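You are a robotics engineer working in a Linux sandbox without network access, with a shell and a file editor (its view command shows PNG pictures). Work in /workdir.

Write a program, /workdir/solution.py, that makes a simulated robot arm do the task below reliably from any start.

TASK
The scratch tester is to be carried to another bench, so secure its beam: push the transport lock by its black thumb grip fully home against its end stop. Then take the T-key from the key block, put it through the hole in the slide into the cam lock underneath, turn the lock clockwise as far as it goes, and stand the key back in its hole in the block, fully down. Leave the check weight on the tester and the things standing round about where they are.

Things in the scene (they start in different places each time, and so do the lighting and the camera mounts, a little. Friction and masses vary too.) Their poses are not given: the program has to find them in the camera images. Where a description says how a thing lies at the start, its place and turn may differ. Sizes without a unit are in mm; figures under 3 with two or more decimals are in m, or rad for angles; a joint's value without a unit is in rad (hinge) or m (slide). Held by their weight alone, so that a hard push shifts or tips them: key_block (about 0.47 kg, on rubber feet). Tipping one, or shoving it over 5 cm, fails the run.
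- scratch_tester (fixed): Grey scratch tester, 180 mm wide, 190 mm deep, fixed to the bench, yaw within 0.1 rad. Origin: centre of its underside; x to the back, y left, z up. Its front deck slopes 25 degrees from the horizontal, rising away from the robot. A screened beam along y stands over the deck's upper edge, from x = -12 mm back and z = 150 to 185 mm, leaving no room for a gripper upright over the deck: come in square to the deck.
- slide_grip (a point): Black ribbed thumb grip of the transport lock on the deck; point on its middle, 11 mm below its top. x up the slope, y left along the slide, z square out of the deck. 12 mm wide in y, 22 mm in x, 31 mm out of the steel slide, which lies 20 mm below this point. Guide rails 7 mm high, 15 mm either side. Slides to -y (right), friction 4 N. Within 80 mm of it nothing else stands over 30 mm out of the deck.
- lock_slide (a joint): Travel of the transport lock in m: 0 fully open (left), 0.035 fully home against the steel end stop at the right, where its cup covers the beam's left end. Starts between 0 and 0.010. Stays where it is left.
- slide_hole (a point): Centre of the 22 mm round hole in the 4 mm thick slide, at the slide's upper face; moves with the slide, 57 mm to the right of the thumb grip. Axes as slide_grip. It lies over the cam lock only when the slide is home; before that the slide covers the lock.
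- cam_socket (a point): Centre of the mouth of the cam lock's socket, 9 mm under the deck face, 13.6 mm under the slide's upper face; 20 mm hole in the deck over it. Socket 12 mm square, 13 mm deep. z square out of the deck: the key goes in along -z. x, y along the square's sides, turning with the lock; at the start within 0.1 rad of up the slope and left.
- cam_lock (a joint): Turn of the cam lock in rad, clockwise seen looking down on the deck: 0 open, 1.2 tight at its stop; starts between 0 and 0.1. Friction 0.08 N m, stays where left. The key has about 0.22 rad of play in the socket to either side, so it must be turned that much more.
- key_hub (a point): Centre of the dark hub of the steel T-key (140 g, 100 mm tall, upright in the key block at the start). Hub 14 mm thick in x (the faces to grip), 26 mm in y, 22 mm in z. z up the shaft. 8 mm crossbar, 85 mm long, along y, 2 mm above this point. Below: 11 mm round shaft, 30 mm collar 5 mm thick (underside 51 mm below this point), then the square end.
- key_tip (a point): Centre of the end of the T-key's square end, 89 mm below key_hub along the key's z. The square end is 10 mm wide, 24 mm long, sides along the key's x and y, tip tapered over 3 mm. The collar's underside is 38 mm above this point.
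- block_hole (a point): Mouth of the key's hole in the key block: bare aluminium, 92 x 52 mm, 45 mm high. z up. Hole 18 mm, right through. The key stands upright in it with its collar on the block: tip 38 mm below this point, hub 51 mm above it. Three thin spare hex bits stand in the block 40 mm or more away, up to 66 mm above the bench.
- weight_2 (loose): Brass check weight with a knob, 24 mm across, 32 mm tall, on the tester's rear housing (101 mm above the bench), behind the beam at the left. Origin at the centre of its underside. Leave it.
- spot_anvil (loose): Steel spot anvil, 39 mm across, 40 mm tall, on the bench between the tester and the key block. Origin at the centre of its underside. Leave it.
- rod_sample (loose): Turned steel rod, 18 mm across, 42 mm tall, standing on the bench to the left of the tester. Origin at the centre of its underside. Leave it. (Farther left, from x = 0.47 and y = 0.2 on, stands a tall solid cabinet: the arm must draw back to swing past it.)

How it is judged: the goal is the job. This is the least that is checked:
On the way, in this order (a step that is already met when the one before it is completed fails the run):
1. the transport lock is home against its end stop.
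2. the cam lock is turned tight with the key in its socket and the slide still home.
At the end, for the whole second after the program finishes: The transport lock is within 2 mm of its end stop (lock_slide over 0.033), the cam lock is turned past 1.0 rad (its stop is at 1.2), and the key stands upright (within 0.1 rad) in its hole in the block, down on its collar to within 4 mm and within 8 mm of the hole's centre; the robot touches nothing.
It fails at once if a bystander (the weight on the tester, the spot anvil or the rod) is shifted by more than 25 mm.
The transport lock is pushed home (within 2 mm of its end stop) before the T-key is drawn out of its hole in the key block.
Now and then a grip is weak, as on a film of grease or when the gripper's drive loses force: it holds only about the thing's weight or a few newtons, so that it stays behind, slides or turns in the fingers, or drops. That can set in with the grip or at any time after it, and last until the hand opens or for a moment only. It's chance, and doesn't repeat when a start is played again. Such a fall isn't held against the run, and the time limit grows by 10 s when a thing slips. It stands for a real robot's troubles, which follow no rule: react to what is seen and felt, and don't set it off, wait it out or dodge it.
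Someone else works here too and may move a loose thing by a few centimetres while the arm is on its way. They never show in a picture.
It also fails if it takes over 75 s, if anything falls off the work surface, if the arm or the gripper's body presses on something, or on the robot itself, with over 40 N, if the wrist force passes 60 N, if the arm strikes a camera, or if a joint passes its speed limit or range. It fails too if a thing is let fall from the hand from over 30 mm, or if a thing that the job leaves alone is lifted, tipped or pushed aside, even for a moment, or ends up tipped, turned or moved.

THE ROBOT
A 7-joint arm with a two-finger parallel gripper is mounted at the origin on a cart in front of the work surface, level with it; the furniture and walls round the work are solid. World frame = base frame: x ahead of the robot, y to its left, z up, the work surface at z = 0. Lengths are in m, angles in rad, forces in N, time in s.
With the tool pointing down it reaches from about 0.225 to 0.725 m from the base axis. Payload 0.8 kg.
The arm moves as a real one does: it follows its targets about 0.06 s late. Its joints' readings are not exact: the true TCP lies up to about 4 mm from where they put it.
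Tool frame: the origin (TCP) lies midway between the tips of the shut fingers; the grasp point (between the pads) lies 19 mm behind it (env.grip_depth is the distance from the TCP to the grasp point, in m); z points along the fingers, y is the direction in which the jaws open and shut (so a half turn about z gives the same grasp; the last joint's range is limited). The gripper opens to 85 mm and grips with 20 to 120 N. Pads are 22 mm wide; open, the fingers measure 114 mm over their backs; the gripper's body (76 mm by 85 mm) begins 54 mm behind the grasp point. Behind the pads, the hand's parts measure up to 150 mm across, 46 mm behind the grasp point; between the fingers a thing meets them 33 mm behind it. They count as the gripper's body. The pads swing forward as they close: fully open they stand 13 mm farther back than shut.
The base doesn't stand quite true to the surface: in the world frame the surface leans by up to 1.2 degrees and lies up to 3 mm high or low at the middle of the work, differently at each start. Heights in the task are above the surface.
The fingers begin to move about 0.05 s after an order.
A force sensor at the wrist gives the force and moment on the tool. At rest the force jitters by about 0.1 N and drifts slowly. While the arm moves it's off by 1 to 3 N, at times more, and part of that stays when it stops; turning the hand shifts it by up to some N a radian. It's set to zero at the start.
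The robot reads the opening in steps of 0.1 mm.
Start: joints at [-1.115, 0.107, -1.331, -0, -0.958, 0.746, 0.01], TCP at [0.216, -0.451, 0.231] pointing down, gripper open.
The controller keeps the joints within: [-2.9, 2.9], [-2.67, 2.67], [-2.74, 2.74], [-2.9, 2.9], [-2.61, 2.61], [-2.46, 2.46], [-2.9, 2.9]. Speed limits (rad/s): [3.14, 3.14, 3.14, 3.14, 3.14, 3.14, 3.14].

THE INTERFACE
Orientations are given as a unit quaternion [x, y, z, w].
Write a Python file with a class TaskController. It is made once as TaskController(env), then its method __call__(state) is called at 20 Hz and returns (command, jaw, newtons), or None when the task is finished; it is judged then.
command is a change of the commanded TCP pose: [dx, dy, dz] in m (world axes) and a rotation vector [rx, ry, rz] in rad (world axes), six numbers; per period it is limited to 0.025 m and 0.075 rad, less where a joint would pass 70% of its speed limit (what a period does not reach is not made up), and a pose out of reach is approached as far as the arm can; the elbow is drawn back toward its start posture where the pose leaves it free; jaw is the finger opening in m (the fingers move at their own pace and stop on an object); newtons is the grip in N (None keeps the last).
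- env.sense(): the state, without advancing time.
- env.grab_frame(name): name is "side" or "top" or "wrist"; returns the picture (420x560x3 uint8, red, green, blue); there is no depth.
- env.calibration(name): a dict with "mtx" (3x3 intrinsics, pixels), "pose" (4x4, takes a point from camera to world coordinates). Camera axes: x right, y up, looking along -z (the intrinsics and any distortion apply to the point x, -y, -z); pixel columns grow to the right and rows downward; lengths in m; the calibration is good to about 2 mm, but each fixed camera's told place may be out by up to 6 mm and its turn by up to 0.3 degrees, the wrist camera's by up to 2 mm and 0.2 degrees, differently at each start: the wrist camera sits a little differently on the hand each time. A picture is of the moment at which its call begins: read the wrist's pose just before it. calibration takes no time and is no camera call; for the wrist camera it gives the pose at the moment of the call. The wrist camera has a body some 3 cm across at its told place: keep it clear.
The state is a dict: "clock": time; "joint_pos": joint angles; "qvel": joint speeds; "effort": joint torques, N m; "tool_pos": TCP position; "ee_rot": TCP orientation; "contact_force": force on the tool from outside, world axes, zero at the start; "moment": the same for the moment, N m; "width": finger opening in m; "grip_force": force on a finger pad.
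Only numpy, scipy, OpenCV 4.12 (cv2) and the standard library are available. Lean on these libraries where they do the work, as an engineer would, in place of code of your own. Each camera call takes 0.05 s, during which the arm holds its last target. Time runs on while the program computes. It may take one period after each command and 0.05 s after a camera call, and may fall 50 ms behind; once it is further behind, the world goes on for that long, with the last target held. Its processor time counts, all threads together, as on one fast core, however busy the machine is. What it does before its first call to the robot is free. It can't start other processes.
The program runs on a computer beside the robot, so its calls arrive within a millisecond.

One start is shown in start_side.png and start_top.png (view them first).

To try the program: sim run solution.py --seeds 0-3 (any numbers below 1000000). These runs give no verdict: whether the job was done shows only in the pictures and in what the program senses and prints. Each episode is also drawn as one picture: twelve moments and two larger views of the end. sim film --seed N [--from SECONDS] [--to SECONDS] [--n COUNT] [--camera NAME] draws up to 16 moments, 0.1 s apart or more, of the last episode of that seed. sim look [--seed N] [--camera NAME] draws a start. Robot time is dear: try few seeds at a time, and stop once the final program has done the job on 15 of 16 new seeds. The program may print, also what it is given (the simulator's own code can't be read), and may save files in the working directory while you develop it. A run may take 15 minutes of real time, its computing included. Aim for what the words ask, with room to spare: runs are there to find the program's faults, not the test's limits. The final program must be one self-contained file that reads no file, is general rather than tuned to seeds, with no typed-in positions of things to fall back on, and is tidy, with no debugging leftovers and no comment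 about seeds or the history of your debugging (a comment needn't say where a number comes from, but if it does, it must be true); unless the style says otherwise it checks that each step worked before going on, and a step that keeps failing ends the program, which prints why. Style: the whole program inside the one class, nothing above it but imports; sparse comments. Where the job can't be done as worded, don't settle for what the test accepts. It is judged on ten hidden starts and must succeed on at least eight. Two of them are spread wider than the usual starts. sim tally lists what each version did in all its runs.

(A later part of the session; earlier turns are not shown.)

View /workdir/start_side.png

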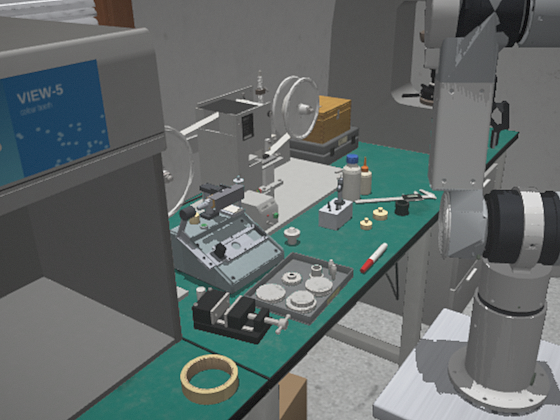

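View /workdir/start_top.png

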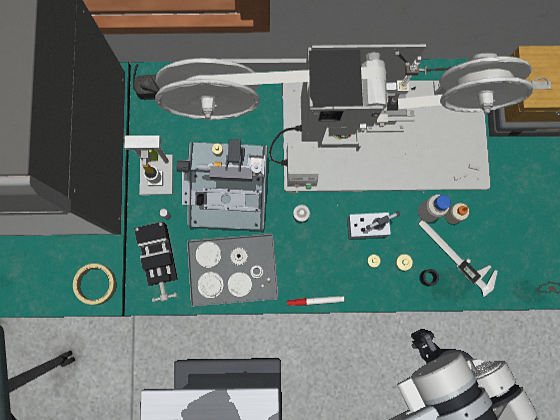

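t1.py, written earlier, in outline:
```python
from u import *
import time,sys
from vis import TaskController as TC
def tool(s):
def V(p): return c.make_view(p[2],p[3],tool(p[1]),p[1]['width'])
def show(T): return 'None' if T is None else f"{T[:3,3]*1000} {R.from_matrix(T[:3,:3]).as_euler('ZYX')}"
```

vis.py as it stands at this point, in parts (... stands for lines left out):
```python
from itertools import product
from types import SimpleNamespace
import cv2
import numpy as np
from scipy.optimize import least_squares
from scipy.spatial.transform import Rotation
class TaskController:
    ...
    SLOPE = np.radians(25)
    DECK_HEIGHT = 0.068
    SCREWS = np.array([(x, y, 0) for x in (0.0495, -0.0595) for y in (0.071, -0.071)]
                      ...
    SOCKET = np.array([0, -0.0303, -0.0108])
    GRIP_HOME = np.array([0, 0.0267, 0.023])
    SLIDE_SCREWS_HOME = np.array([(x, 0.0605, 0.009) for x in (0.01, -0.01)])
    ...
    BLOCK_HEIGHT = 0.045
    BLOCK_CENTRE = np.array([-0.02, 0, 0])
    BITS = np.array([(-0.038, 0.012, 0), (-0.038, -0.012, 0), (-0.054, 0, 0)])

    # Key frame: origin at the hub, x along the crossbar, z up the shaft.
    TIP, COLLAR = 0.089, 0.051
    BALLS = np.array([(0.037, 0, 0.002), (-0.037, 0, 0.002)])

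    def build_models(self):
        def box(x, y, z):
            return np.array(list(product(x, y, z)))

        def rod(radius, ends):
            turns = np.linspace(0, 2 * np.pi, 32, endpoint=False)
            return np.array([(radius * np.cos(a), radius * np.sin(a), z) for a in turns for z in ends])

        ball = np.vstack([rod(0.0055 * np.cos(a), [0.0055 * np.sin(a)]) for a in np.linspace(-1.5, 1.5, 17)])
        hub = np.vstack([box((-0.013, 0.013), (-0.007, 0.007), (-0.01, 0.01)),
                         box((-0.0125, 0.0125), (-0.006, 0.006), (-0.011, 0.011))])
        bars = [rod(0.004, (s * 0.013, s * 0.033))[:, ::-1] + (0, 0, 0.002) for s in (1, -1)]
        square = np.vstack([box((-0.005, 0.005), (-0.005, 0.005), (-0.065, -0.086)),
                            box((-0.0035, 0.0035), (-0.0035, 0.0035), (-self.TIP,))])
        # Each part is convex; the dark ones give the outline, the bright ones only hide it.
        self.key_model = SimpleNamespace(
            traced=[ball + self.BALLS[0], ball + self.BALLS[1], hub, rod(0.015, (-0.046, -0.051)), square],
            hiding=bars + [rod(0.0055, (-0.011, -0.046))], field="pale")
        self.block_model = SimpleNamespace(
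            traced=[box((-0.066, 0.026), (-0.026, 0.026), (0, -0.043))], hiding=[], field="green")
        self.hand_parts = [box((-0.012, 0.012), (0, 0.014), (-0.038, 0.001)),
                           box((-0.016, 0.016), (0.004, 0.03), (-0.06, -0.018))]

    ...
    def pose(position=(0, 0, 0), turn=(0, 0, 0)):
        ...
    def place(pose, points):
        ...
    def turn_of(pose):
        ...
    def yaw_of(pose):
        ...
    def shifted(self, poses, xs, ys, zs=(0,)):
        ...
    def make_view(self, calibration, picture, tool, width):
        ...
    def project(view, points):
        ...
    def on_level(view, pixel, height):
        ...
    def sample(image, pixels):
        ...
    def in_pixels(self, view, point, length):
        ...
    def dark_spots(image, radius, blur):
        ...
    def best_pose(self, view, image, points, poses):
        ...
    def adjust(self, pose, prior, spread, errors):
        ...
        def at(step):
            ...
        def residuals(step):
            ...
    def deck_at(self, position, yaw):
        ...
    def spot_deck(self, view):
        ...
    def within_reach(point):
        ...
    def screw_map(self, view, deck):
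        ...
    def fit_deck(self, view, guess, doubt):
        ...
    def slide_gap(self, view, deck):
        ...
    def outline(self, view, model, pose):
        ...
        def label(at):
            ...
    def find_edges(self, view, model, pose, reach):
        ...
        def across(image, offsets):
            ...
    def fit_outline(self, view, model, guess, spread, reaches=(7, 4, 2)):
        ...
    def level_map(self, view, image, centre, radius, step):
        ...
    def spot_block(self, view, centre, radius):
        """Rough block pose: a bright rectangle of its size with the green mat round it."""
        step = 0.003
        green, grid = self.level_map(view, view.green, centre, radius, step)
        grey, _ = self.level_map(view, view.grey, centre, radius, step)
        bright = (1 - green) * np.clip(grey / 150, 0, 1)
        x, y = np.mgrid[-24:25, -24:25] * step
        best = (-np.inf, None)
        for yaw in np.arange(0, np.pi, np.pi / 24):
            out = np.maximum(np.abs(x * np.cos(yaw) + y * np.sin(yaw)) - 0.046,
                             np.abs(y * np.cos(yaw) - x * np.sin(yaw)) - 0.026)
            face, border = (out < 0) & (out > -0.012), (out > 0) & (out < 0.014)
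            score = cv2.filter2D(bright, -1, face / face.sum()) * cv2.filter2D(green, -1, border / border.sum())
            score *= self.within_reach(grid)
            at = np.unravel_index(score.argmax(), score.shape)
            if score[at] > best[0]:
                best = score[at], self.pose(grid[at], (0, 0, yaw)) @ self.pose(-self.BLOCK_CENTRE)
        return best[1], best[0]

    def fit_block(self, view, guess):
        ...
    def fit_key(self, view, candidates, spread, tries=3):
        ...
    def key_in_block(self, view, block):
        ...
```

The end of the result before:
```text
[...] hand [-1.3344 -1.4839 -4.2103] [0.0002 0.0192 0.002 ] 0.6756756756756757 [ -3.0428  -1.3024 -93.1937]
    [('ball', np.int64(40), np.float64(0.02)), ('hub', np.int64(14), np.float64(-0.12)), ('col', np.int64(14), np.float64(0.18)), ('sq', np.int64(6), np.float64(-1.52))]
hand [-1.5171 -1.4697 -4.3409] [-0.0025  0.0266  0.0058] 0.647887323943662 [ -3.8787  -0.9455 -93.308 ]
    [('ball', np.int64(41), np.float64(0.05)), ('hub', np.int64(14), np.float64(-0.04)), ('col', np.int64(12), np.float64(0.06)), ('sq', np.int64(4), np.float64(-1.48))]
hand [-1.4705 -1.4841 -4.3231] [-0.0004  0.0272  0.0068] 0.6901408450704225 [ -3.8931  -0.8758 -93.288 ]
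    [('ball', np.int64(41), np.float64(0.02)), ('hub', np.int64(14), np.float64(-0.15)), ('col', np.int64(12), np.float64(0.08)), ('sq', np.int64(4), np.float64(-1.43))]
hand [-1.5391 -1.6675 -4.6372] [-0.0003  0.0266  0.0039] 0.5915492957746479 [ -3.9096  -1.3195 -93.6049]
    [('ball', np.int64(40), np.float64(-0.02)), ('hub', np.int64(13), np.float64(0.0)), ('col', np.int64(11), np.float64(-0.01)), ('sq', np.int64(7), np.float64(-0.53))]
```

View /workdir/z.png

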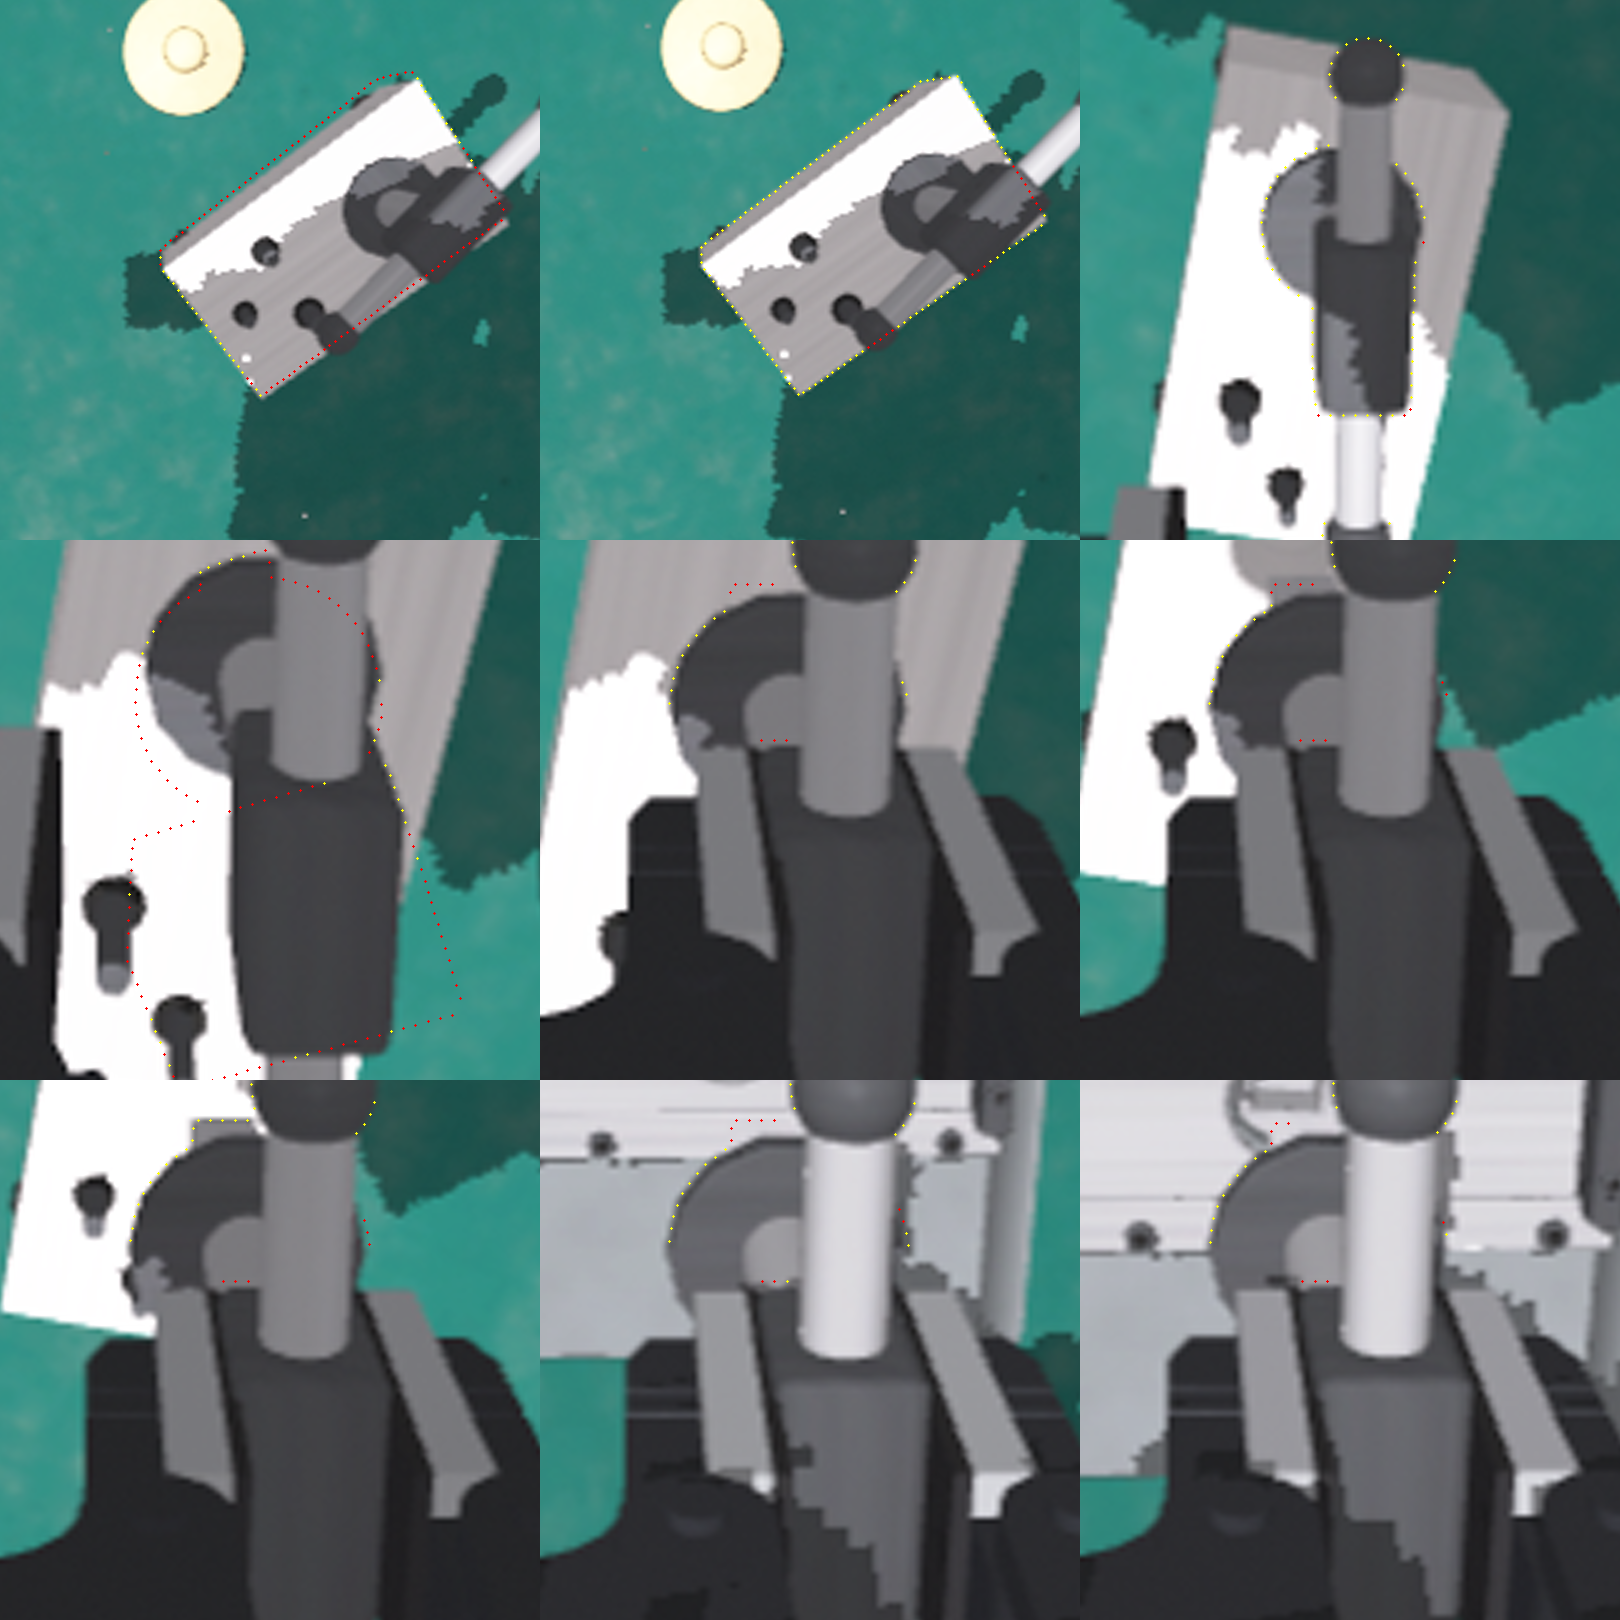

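```bash
cd /workdir; for s in $(seq 4 27); do sim look --seed $s --camera top >/dev/null; done; cat > t3.py <<'E'
from t1 import *
P1,_=pickle.load(open('d/p1.pkl','rb'));o=pickle.load(open('d/p0.pkl','rb'))
b=c.pose((.4898236,-.3306815,.045),(0,0,1.8326))
v=V(P1[3]);r,s=c.spot_block(v,c.place(b,c.BLOCK_CENTRE),.13);print(show(r),s)
ims=[]
for i in [1,2,3,4]+list(range(7,31)):
    im=cv2.imread(f'pics/look_{i}.png')[...,::-1].copy();v=c.make_view(o['top'][0],im,np.eye(4),0)
    d,s=c.spot_deck(v);b,s2=c.spot_block(v,np.array([.5,-.15,.045]),.4);print(i,show(d),round(s,3),show(b),round(s2,2))
    im=cv2.resize(im,None,fx=2,fy=2)
    for p in c.project(v,c.place(d,c.SCREWS)): cv2.circle(im,tuple((p*2+1).astype(int)),4,(255,0,0))
    for p in c.project(v,c.place(b,c.block_model.traced[0][::2])): cv2.circle(im,tuple((p*2+1).astype(int)),4,(255,0,0))
    ims.append(cv2.resize(im[270:600,320:860],None,fx=.8,fy=.8,interpolation=cv2.INTER_AREA))
save('z.png',np.vstack([np.hstack(ims[i:i+4]) for i in range(0,28,4)]))
E
python3 t3.py
```

View /workdir/z.png

```text
[ 623.0001 -358.       45.    ] [1.5708 0.     0.    ] 0.6448637
1 [613.576 -48.762  68.   ] [-0.1    -0.4363 -0.    ] 0.044 [ 487.8236 -329.6815   45.    ] [1.8326 0.     0.    ] 0.71
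2 [629.3826 -10.0431  68.    ] [ 0.1    -0.4363  0.    ] 0.038 [ 550.8236 -233.6815   45.    ] [1.8326 0.     0.    ] 0.62
3 [616.3512 -19.1228  68.    ] [-0.05   -0.4363  0.    ] 0.058 [ 484.3895 -323.1711   45.    ] [1.7017 0.     0.    ] 0.7
4 [613.5965 -22.9604  68.    ] [ 0.025  -0.4363  0.    ] 0.063 [ 540.6105 -329.1711   45.    ] [1.4399 0.     0.    ] 0.67
7 [596.4233 -17.2712  68.    ] [-0.05   -0.4363  0.    ] 0.055 [ 524.3463 -225.5224   45.    ] [1.9635 0.     0.    ] 0.72
8 [623.3213 -21.2456  68.    ] [-0.025  -0.4363  0.    ] 0.064 [ 538.3895 -311.1711   45.    ] [1.7017 0.     0.    ] 0.73
9 [627.9802 -30.2739  68.    ] [-0.05   -0.4363  0.    ] 0.046 [ 470.6537 -237.5224   45.    ] [1.1781 0.     0.    ] 0.6
10 [631.6808   6.3268  68.    ] [-0.05   -0.4363  0.    ] 0.038 [ 450.6105 -251.1711   45.    ] [1.4399 0.     0.    ] 0.71
11 [595.5816 -12.5927  68.    ] [ 0.075  -0.4363  0.    ] 0.063 [ 456.6105 -266.1711   45.    ] [1.4399 0.     0.    ] 0.71
12 [636.8552 -59.4986  68.    ] [ 0.05   -0.4363 -0.    ] 0.057 [ 451. -374.   45.] [1.5708 0.     0.    ] 0.72
13 [625.6414 -17.1442  68.    ] [-0.05   -0.4363  0.    ] 0.048 [ 457.8236 -344.6815   45.    ] [1.8326 0.     0.    ] 0.64
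14 [574.2942 -32.7688  68.    ] [-0.1    -0.4363 -0.    ] 0.059 [ 408.6105 -311.1711   45.    ] [1.4399 0.     0.    ] 0.67
15 [601.9589 -16.2333  68.    ] [-0.1    -0.4363 -0.    ] 0.067 [ 470.6537 -237.5224   45.    ] [1.1781 0.     0.    ] 0.72
16 [647.1075 -41.8727  68.    ] [-0.025  -0.4363  0.    ] 0.042 [ 468.6105 -344.1711   45.    ] [1.4399 0.     0.    ] 0.59
17 [614.0925 -36.6783  68.    ] [ 0.1    -0.4363  0.    ] 0.055 [ 409.8236 -362.6815   45.    ] [1.8326 0.     0.    ] 0.64
18 [624.2449 -25.9102  68.    ] [-0.075  -0.4363  0.    ] 0.045 [ 403.8236 -362.6815   45.    ] [1.8326 0.     0.    ] 0.66
19 [625.6661 -51.9002  68.    ] [-0.025  -0.4363  0.    ] 0.052 [ 555.1764 -299.6815   45.    ] [1.309 0.    0.   ] 0.71
20 [630.3062 -37.7399  68.    ] [ 0.     -0.4363  0.    ] 0.036 [ 474.6105 -212.1711   45.    ] [1.4399 0.     0.    ] 0.54
21 [608.0146 -46.2634  68.    ] [-0.075  -0.4363  0.    ] 0.052 [ 453.6105 -347.1711   45.    ] [1.4399 0.     0.    ] 0.68
22 [616.3455 -10.8813  68.    ] [-0.05   -0.4363  0.    ] 0.047 [ 479.3463 -252.5224   45.    ] [1.9635 0.     0.    ] 0.69
23 [600.6255 -29.3466  68.    ] [ 0.025  -0.4363  0.    ] 0.055 [ 550.3895 -191.1711   45.    ] [1.7017 0.     0.    ] 0.61
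24 [613.5455 -16.4813  68.    ] [-0.1    -0.4363 -0.    ] 0.042 [ 441.1764 -233.6815   45.    ] [1.309 0.    0.   ] 0.64
25 [611.3048 -51.7413  68.    ] [ 0.     -0.4363  0.    ] 0.049 [ 541. -278.   45.] [1.5708 0.     0.    ] 0.72
26 [635.4132  -9.5815  68.    ] [-0.1    -0.4363 -0.    ] 0.053 [ 519.6105 -239.1711   45.    ] [1.4399 0.     0.    ] 0.62
27 [615.9259 -44.9811  68.    ] [ 0.     -0.4363  0.    ] 0.051 [ 502.3895 -332.1711   45.    ] [1.7017 0.     0.    ] 0.64
28 [603.3672 -32.3422  68.    ] [-0.05   -0.4363  0.    ] 0.047 [ 520.8236 -329.6815   45.    ] [1.8326 0.     0.    ] 0.5
29 [606.6577 -34.1467  68.    ] [ 0.05   -0.4363 -0.    ] 0.053 [ 394. -356.   45.] [1.5708 0.     0.    ] 0.64
30 [630.2927  -9.6663  68.    ] [-0.05   -0.4363  0.    ] 0.052 [ 534.6105 -200.1711   45.    ] [1.4399 0.     0.    ] 0.69
```

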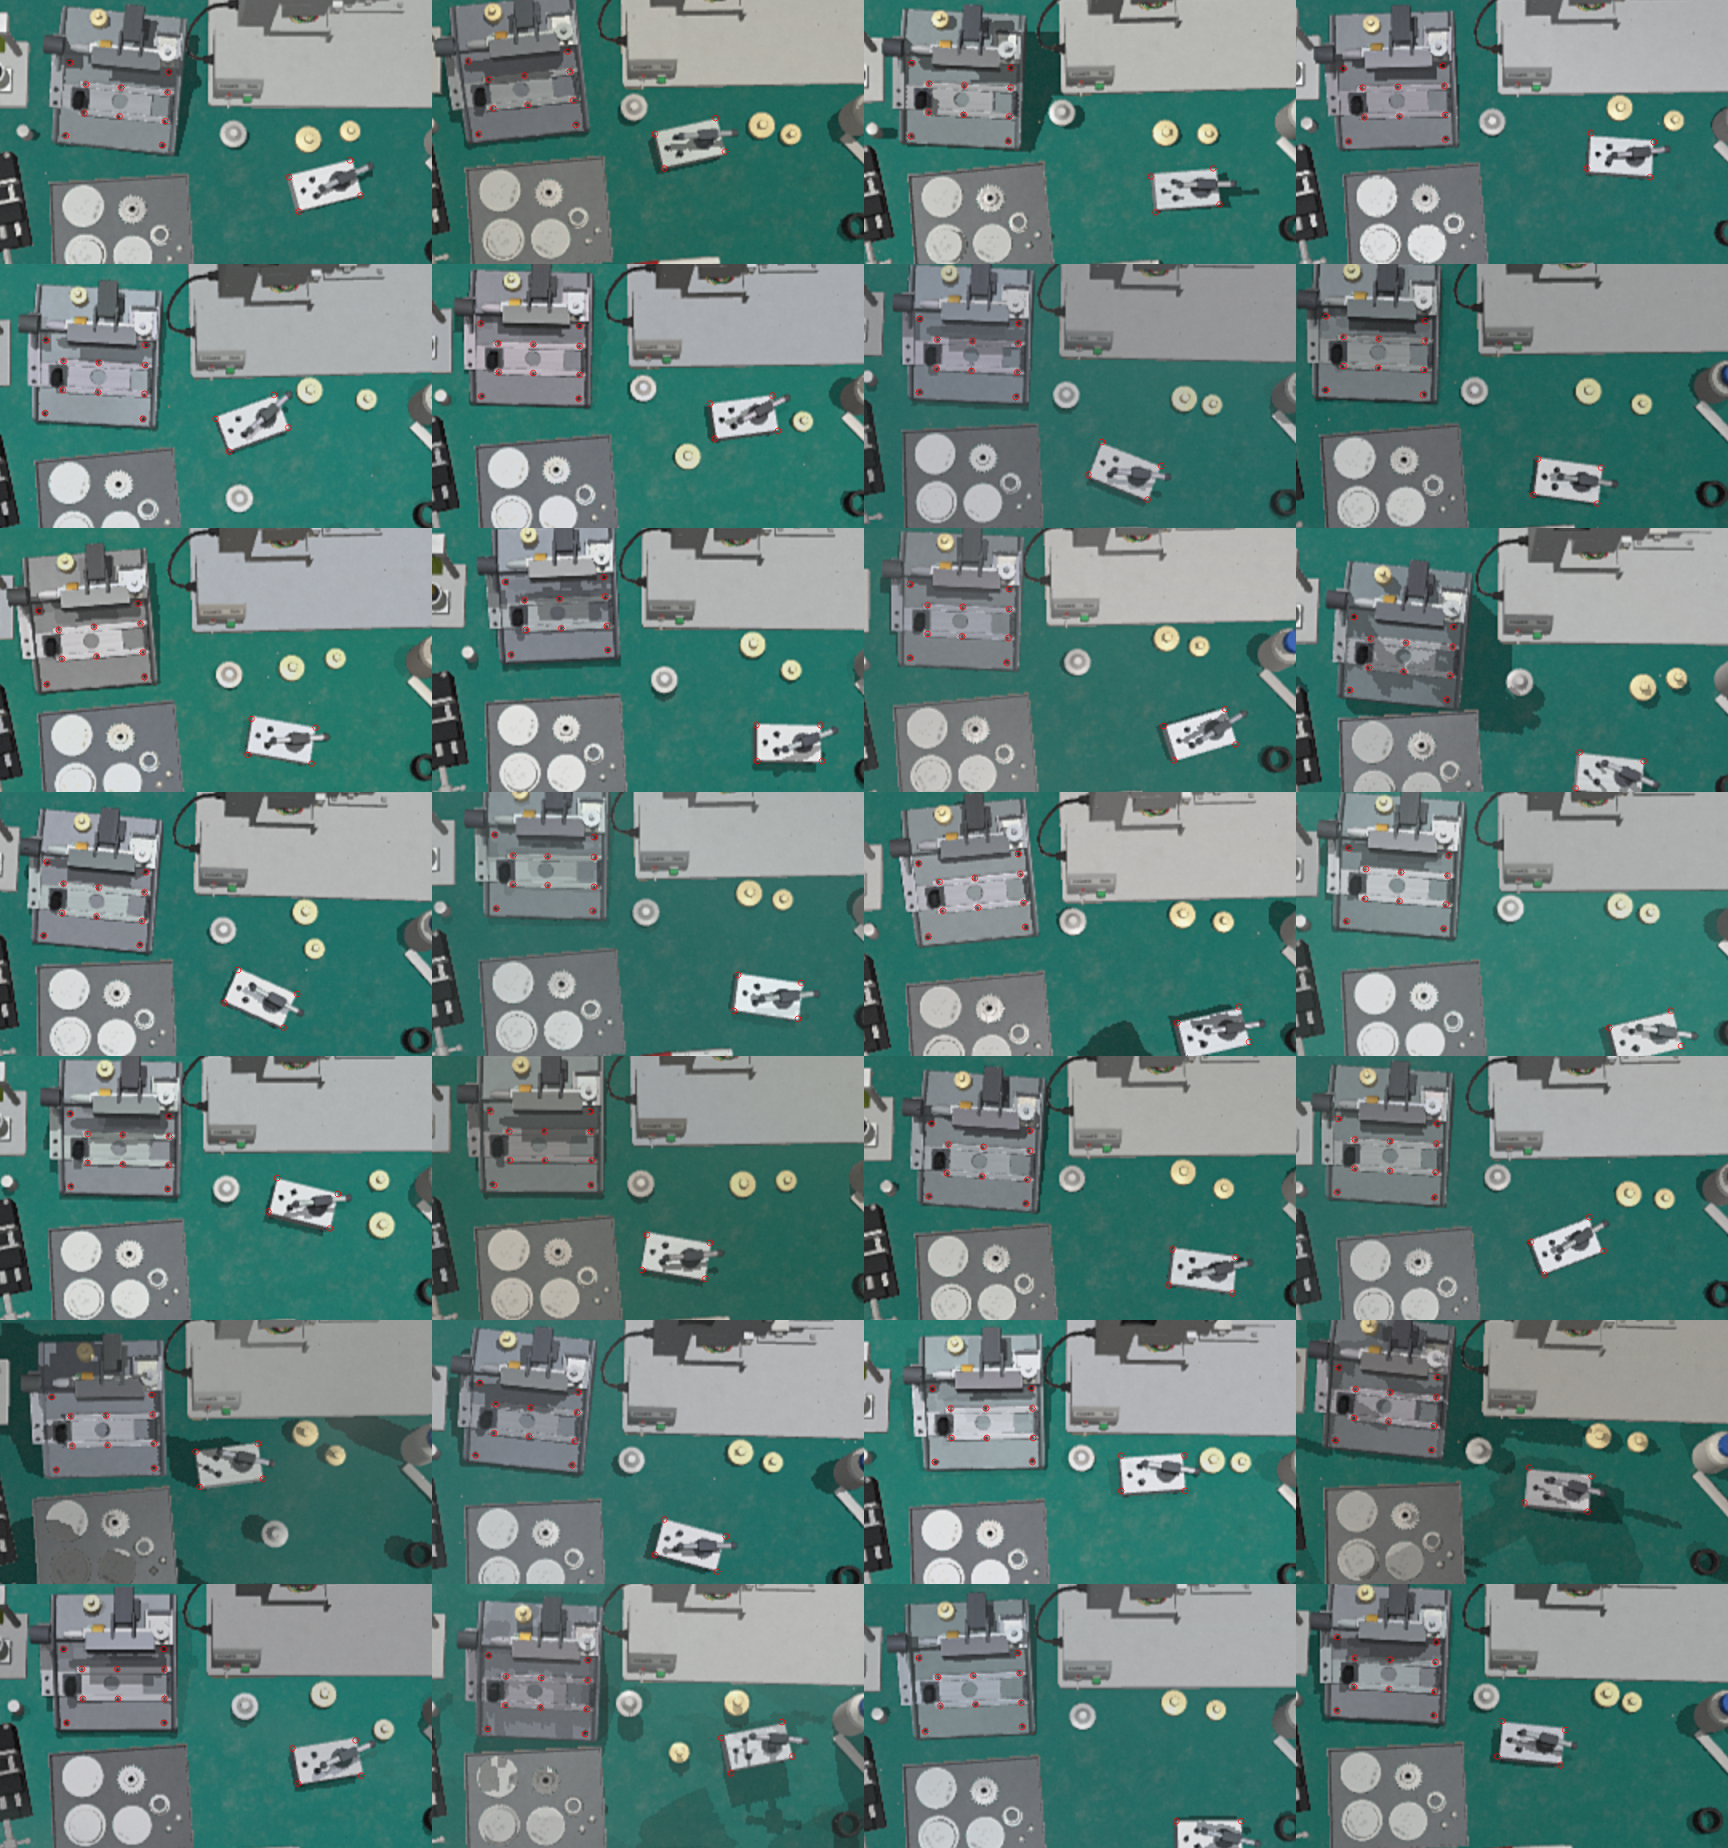

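```bash
cd /workdir; python3 - <<'E'
s=open('vis.py').read()
s=s.replace('''            score = cv2.filter2D(bright, -1, face / face.sum()) * cv2.filter2D(green, -1, border / border.sum())
            score *= self.within_reach(grid)
''','''            score = self.within_reach(grid)
            for image, mask in ((bright, face), (green, border)):
                score = score * cv2.filter2D(image, -1, mask / mask.sum(), borderType=cv2.BORDER_CONSTANT)
''').replace("rod(0.015, (-0.046","rod(0.0148, (-0.046")
s=s.replace('''    def build_models(self):''','''    GRIP_NEWTONS = 60
    JAW_OPEN = 0.045
    KEY_PLAY = 0.22
    LOCK_STOP = 1.2

    class Setback(Exception):
        """A step with the key went wrong in a way that may be put right."""

    def __init__(self, env):
        self.env = env
        self.build_models()
        self.good_grasp = self.pose((0, 0, -env.grip_depth - 0.002), (np.pi, 0, 0))
        self.jaw = 0.085
        self.state = self.target = self.deck = self.block = None
        self.grasp = None  # pose of the key in the tool frame while it is held
        self.lock_turn = 0.05
        self.locked = False
        self.steps = self.run()

    def __call__(self, state):
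        self.state = state
        try:
            return next(self.steps), self.jaw, self.GRIP_NEWTONS
        except StopIteration:
            return None
        except RuntimeError as reason:
            print(f"Stopped: {reason}")
            return None

    def build_models(self):''')
s+='''
    def key_in_hand(self, view):
        """Pose of the key between the pads, in the tool frame, or None."""
        spread = (0.005, 0.002, 0.005, 0.005, 0.1, 0.005)
        last = self.good_grasp if self.grasp is None else self.grasp
        key, match = self.fit_outline(view, self.key_model, view.tool @ last, spread)
        self.dbg = match
        return np.linalg.inv(view.tool) @ key if match > 0.45 else None

    def look(self, name="wrist"):
        state, calibration = self.env.sense(), self.env.calibration(name)
        return self.make_view(calibration, self.env.grab_frame(name), self.tool(state), state["width"])

    # ------------------------------------------------------------------ motion

    def tool(self, state=None):
        state = state or self.state
        return self.pose(state["tool_pos"], Rotation.from_quat(state["ee_rot"]).as_rotvec())

    def change(self, start, end):
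        return np.r_[end[:3, 3] - start[:3, 3], self.turn_of(end @ np.linalg.inv(start))]

    def aim(self, pose):
        """The command that takes the arm's target to `pose`."""
        command, self.target = self.change(self.target, pose), pose
        return command

    def wait(self, periods):
        for _ in range(periods):
            yield np.zeros(6)

    def force(self):
        return np.asarray(self.state["contact_force"])

    def move(self, *poses, speed=0.3, spin=1.1, limit=15):
        """Move through the poses, rounding the corners; the smoothing cancels the arm's 3 Hz ringing."""
        start, rest = self.target, self.force()
        legs = np.array([self.change(a, b) for a, b in zip((start,) + poses, poses)])
        seconds = np.maximum(np.linalg.norm(legs[:, :3], axis=1) / speed, np.linalg.norm(legs[:, 3:], axis=1) / spin)
        counts = (seconds * 20).astype(int) + 1
        smoothing = np.convolve(np.ones(6) / 6, np.ones(7) / 7)
        progress = [np.convolve(np.repeat(row / counts, counts), smoothing).cumsum() for row in np.eye(len(legs))]
        for shares in np.transpose(progress):
            pose = start.copy()
            for part in legs * shares[:, None]:
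                pose[:3, 3] += part[:3]
                pose[:3, :3] = Rotation.from_rotvec(part[3:]).as_matrix() @ pose[:3, :3]
            yield self.aim(pose)
            if np.linalg.norm(self.force() - rest) > limit:
                yield from self.creep(self.force() - rest, 0.008)
                raise self.Setback("the hand met something on its way")
        yield from self.wait(3)

    def creep(self, direction, distance, limit=np.inf, rest=None, step=0.001):
        """Go straight until the force against the motion passes `limit`; says whether it did."""
        direction = direction / np.linalg.norm(direction)
        rest = self.force() if rest is None else rest
        for _ in range(int(round(distance / step))):
            yield self.aim(self.pose(direction * step) @ self.target)
            if (rest - self.force()) @ direction > limit:
                return True
        return False

    def resync(self):
        """At rest and touching nothing, take the arm's own reading as its target."""
        errors = []
        for _ in range(6):
            yield np.zeros(6)
            errors.append(self.change(self.target, self.tool()))
        shift, turn = np.split(np.mean(errors, axis=0), 2)
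        self.target = self.pose(self.target[:3, 3] + shift, turn) @ self.pose(turn=self.turn_of(self.target))

    def set_jaw(self, width):
        self.jaw = width
        for _ in range(20):
            yield np.zeros(6)
            if abs(self.state["width"] - width) < 0.002:
                return

    def facing(self, frame, position, yaw=0.0):
        """Tool pose at a position in `frame`, pointing down that frame's z."""
        return frame @ self.pose(position, (0, 0, yaw)) @ self.pose(turn=(np.pi, 0, 0))

    def holding(self, hole, height, yaw, offset=(0, 0)):
        """Tool pose that holds the key's tip `height` above a hole, on its axis."""
        return hole @ self.pose((*offset, self.TIP + height), (0, 0, yaw)) @ np.linalg.inv(self.grasp)

    def key_in(self, hole):
        """Position of the held key's tip, and the key's yaw, in a hole's frame."""
        key = np.linalg.inv(hole) @ self.tool() @ self.grasp
        return self.place(key, (0, 0, -self.TIP)), self.yaw_of(key)

    def backed(self, distance):
        return self.target @ self.pose((0, 0, -distance))

    @staticmethod
    def handy(yaw, centre=-1.1):
        """Of a yaw and its half turn, the one nearer to `centre`."""
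        return (yaw - centre + np.pi / 2) % np.pi - np.pi / 2 + centre

    # -------------------------------------------------------------------- task

    def run(self):
        self.target = self.tool()
        top = self.look("top")
        self.deck, deck_score = self.spot_deck(top)
        self.block, block_score = self.spot_block(top, self.on_level(top, top.mtx[:2, 2], self.BLOCK_HEIGHT), 0.42)
        if deck_score < 0.015 or block_score < 0.25:
            raise RuntimeError("the tester or the key block is not in the top camera's picture")
        try:
            yield from self.push_slide_home()
            yield from self.take_from_block()
            yield from self.turn_lock()
            yield from self.stow_key()
        except self.Setback as e:
            yield from self.wait(10)
            self.look(); self.look("top"); self.look("side")
            raise RuntimeError(e)

    def survey_deck(self, doubt):
        """Refresh the deck's pose; returns the picture it was taken from."""
        for nudge in (0.015, -0.03, 0):
            view = self.look()
            deck = self.fit_deck(view, self.deck, doubt)
            if deck is not None:
                self.deck = deck
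                return view
            yield from self.move(self.target @ self.pose((-0.005, nudge, -0.01)))
        raise RuntimeError("the deck's screws can't be made out")

    def push_slide_home(self):
        self.jaw = 0
        yield from self.move(self.facing(self.deck, (-0.04, 0, 0.11)))
        yield from self.resync()
        gap = self.slide_gap((yield from self.survey_deck(0.018)), self.deck)
        for limit in (11, 16, 22):
            beside = self.GRIP_HOME[1] + gap + 0.028
            yield from self.move(self.facing(self.deck, (0, beside, 0.06)))
            yield from self.move(self.facing(self.deck, (0, beside, 0.018)), speed=0.1, limit=8)
            stopped = yield from self.creep(-self.deck[:3, 1], gap + 0.035, limit, step=0.0012)
            yield from self.wait(3)
            y = self.place(np.linalg.inv(self.deck), self.state["tool_pos"])[1] + 0.006
            yield from self.move(self.facing(self.deck, (0, y, 0.018)), limit=40)
            yield from self.move(self.facing(self.deck, (0, y, 0.08)), self.facing(self.deck, (-0.04, 0, 0.11)))
            gap = self.slide_gap((yield from self.survey_deck(0.006)), self.deck)
            if stopped and gap < 0.0015:
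                return
        raise RuntimeError("the transport lock won't go home")

    def survey_block(self):
        """Refresh the block's pose; returns the picture it was taken from."""
        for _ in range(3):
            view = self.look()
            block = self.fit_block(view, self.block)
            if block is not None:
                self.block = block
                return view
            yield from self.move(self.target @ self.pose((-0.02, 0.01, -0.03)))
        raise self.Setback("the key block can't be made out")

    def take_from_block(self):
        self.jaw = self.JAW_OPEN
        centre = self.place(self.block, self.BLOCK_CENTRE)
        yield from self.move(self.facing(self.pose(centre), (0, 0, 0.135), self.handy(self.yaw_of(self.block))))
        for _ in range(5):
            key, match = self.key_in_block((yield from self.survey_block()), self.block)
            self.dbg = match
            if match < 0.5:
                raise self.Setback("the key is not in the block")
            key = self.pose(key[:3, 3], (0, 0, self.handy(self.yaw_of(key))))
            above = key @ self.pose((0, 0, 0.05)) @ np.linalg.inv(self.good_grasp)
            error = self.change(self.target, above)
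            if np.linalg.norm(error[:3]) < 0.005 and np.linalg.norm(error[3:]) < 0.05:
                break
            yield from self.move(above)
        yield from self.grip_key(key)
        yield from self.draw_key(0.06)

    def grip_key(self, key):
        yield from self.move(key @ np.linalg.inv(self.good_grasp), speed=0.1, limit=8)
        if self.key_in_hand(self.look()) is None:
            raise self.Setback("the key is not between the fingers")
        yield from self.set_jaw(0.022)
        for self.jaw in np.linspace(0.02, 0.008, 6):
            yield np.zeros(6)
        self.jaw = 0
        yield from self.wait(4)
        self.check_key()

    def check_key(self, view=None):
        """Measure how the key sits in the fingers."""
        grasp = self.key_in_hand(view or self.look())
        if grasp is None or not 0.009 < self.state["width"] < 0.016:
            raise self.Setback("the key has slipped from the fingers")
        self.grasp = grasp

    def draw_key(self, distance):
        yield from self.move(self.pose((self.target @ self.grasp)[:3, 2] * distance) @ self.target, speed=0.08)
        self.check_key()

    def lower_key(self, hole, yaw, depth):
        """Feel the key down into a hole, trying round about where it lands on the rim."""
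        rest = self.force()
        ring = [(0.002 * np.cos(a), 0.002 * np.sin(a)) for a in np.arange(6) * np.pi / 3]
        for offset in [(0, 0)] + ring:
            yield from self.move(self.holding(hole, 0.004, yaw, offset), speed=0.06, limit=12)
            yield from self.creep(-hole[:3, 2], depth + 0.011, 5, rest)
            yield from self.wait(2)
            self.check_key()
            tip, _ = self.key_in(hole)
            if tip[2] < 0.004 - depth:
                return
        raise self.Setback("the key won't go into its hole")

    def turn_lock(self):
        socket = self.deck @ self.pose(self.SOCKET)
        yield from self.move(self.pose((0, 0, 0.04)) @ self.target, self.holding(socket, 0.07, 0, (-0.025, 0)),
                             self.holding(socket, 0.04, 0, (-0.025, 0)))
        self.check_key((yield from self.survey_deck(0.006)))
        socket = self.deck @ self.pose(self.SOCKET)
        yield from self.move(self.holding(socket, 0.024, -self.lock_turn))
        yield from self.lower_key(socket, -self.lock_turn, 0.013)
        tip, yaw = self.key_in(socket)
        axis, rest = socket[:3, 2], np.asarray(self.state["moment"])
        turn = -yaw
        while turn < self.LOCK_STOP + self.KEY_PLAY + 0.3:
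            turn += 0.04 if turn < 1.25 else 0.015
            yield self.aim(self.holding(socket, tip[2] + 0.0005, -turn, tip[:2]))
            if (self.state["moment"] - rest) @ axis > 0.35:
                break
        else:
            raise self.Setback("no stop")
        yield from self.wait(4)
        self.check_key()
        turn = -self.key_in(socket)[1]
        if turn < 1.3:
            raise self.Setback("jam")
        self.locked = True
        yield from self.move(self.holding(socket, tip[2] + 0.001, self.KEY_PLAY - turn, tip[:2]), limit=25)
        yield from self.draw_key(0.06)

    def stow_key(self):
        yaw = -1.3
        hole = self.pose(self.block[:3, 3])
        yield from self.move(self.pose((-0.01, 0, 0.02)) @ self.target, self.holding(hole, 0.075, yaw))
        for _ in range(4):
            self.check_key((yield from self.survey_block()))
            hole = self.pose(self.block[:3, 3])
            tip, _ = self.key_in(hole)
            if np.linalg.norm(tip - (0, 0, 0.028)) < 0.004:
                break
            yield from self.move(self.holding(hole, 0.028, yaw))
        yield from self.lower_key(hole, yaw, self.TIP - self.COLLAR)
        yield from self.move(self.pose((0, 0, 0.0003)) @ self.tool())
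        self.grasp = None
        yield from self.set_jaw(self.JAW_OPEN)
        yield from self.move(self.backed(0.07), speed=0.15)
        key, match = self.key_in_block((yield from self.survey_block()), self.block)
        print("final", match, (np.linalg.inv(self.block) @ key)[:3, 2:].T)
'''
open('solution.py','w').write(s)
E
cat > devtail.py <<'E'

import pickle, time, sys
_Base = TaskController
class TaskController(_Base):
    def __init__(s, env):
        super().__init__(env); s.L=[]; s.P=[]; s.dbg=None
        np.set_printoptions(precision=1,suppress=True,linewidth=200)
    def stack(s):
        g=s.steps;n=[]
        while g is not None and hasattr(g,'gi_code'): n.append(g.gi_code.co_name); g=g.gi_yieldfrom
        return n
    def __call__(s, st):
        try: r=super().__call__(st)
        except Exception:
            import traceback; print(traceback.format_exc()); r=None
        s.L.append((s.stack(),s.target,st,s.jaw))
        if r is None:
            n=f'd/r{int(time.time()*10)%10**7}.pkl'; pickle.dump((s.P,s.L),open(n,'wb')); print(n,'end',round(st['clock'],1))
        return r
    def make_view(s,c,p,t,w):
        s.P.append((s.env.sense()['clock'],c,p,t,w)); return super().make_view(c,p,t,w)
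    def say(s,*a): print(f"{s.state['clock']:.1f}",f'#{len(s.P)-1}',*a)
    def fmt(s,T): return 'None' if T is None else f"{T[:3,3]*1e3} {Rotation.from_matrix(T[:3,:3]).as_euler('ZYX')*1e3}"
    def fit_deck(s,*a):
        r=super().fit_deck(*a); s.say('deck',s.fmt(r)); return r
    def slide_gap(s,*a):
        r=super().slide_gap(*a); s.say('gap',round(r*1e3,1)); return r
    def fit_block(s,*a):
        r=super().fit_block(*a); s.say('block',s.fmt(r),round(s.q,2)); return r
    def fit_outline(s,*a,**k):
        r=super().fit_outline(*a,**k); s.q=r[1]; return r
    def fit_key(s,*a,**k):
        r=super().fit_key(*a,**k); s.say('key',s.fmt(r[0]),round(r[1],2)); return r
    def key_in_hand(s,v):
        r=super().key_in_hand(v); s.say('hand',s.fmt(None if r is None else np.linalg.inv(s.good_grasp)@r),round(s.q,2),round(v.width*1e3,1),round(s.state['grip_force'])); return r
    def key_in(s,h):
        r=super().key_in(h)
        if sys._getframe(1).f_code.co_name=='lower_key' or s.lastk!=len(s.P): s.say('tip',r[0]*1e3,round(r[1],3))
        s.lastk=len(s.P); return r
    lastk=0
E
cat solution.py devtail.py > dev.py; sim run dev.py --seeds 0-1
```

```text
seed 0: ran (23.3 s, 0.55 s of it while the program computed)
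  peaks (forces smoothed over 0.04 s; joint_speed as a share of its limit): {'wrist_N': 21.97, 'joint_speed': 0.32}
  printed:
    3.1 #1 deck [607.2 -50.6  68.1] [-113.2 -437.7   -0.3]
    3.1 #1 gap 25.0
    9.2 #2 deck [607.  -50.7  68.1] [-111.5 -441.2    4.5]
    9.2 #2 gap 0.2
    11.1 #3 block [ 494.3 -370.9   44.9] [-1330.6     4.7    -0.1] 0.96
    11.1 #3 key [ 493.9 -371.5   92.7] [-1143.3    13.1     2.6] 0.95
    12.2 #4 block [ 494.4 -371.2   44.8] [-1321.7    -0.3    -6.3] 0.94
    12.2 #4 key [ 493.8 -371.7   93.1] [-1147.     15.5    -1.3] 0.9
    13.5 #5 hand [-0.6 -0.7 -0.6] [ 1.6 14.9 -0.1] 0.77 45.0 0
    14.3 #6 hand [-0.8 -1.6 -0.3] [-3.9 46.4  8.3] 0.55 13.7 24
    15.8 #7 hand [-0.7 -1.6 -1.4] [-3.  48.3 10.6] 0.59 13.8 17
    17.9 #8 deck [607.3 -50.8  68.6] [-112.  -442.     4.9]
    17.9 #8 hand [-0.6 -1.5 -2. ] [-3.1 49.1 13.4] 0.61 13.1 65
    20.5 #9 hand [-0.5 -1.5 -1.9] [-1.8 42.3 11.8] 0.58 13.1 67
    20.5 #9 tip [ 1.1 -0.1 -6.4] -0.048
    Stopped: the hand met something on its way
    d/r2241783.pkl end 21.9
seed 1: ran (27.35 s, 0.5 s of it while the program computed)
  peaks (forces smoothed over 0.04 s; joint_speed as a share of its limit): {'wrist_N': 13.54, 'joint_speed': 0.32}
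  printed:
    3.1 #1 deck [601.5 -37.4  63. ] [  79.6 -433.7   -4. ]
    3.1 #1 gap 32.0
    9.6 #2 deck [601.4 -37.4  63.5] [  78.5 -437.4    0.5]
    9.6 #2 gap 0.0
    11.8 #3 block [ 527.4 -297.3   44.1] [-1379.1     2.7    -2. ] 0.96
    11.8 #3 key [ 528.1 -297.3   93.9] [1606.5   -5.5   12.6] 0.85
    12.8 #4 block [ 527.7 -297.6   44.2] [-1380.5    -1.     -6. ] 0.96
    12.8 #4 key [ 528.5 -297.3   93.8] [1602.8   -8.8   17.3] 0.85
    14.2 #5 hand [-0.7 -0.7 -1.3] [  1.7   7.8 -16.4] 0.6 45.0 0
    15.0 #6 hand [-0.6  0.3 -1.2] [-1.6 31.9  1.7] 0.59 13.2 59
    16.5 #7 hand [-0.5  0.4 -1. ] [-0.1 21.6  4.7] 0.62 13.2 59
    19.1 #8 deck [601.7 -37.6  63.9] [  78.3 -439.4    0.7]
    19.1 #8 hand [-0.4  0.4 -0.7] [ 1.4 14.6  1.1] 0.63 13.2 59
    22.2 #9 hand [-0.5  0.5 -0.6] [-0.5 29.9  4.7] 0.56 13.2 60
    22.2 #9 tip [ -2.5   0.8 -18.4] -0.052
    Stopped: no stop
    d/r2241813.pkl end 25.9
seed 0 drawn, picture: /workdir/pics/film_5_0.png
seed 1 drawn, picture: /workdir/pics/film_5_1.png
2 run
```

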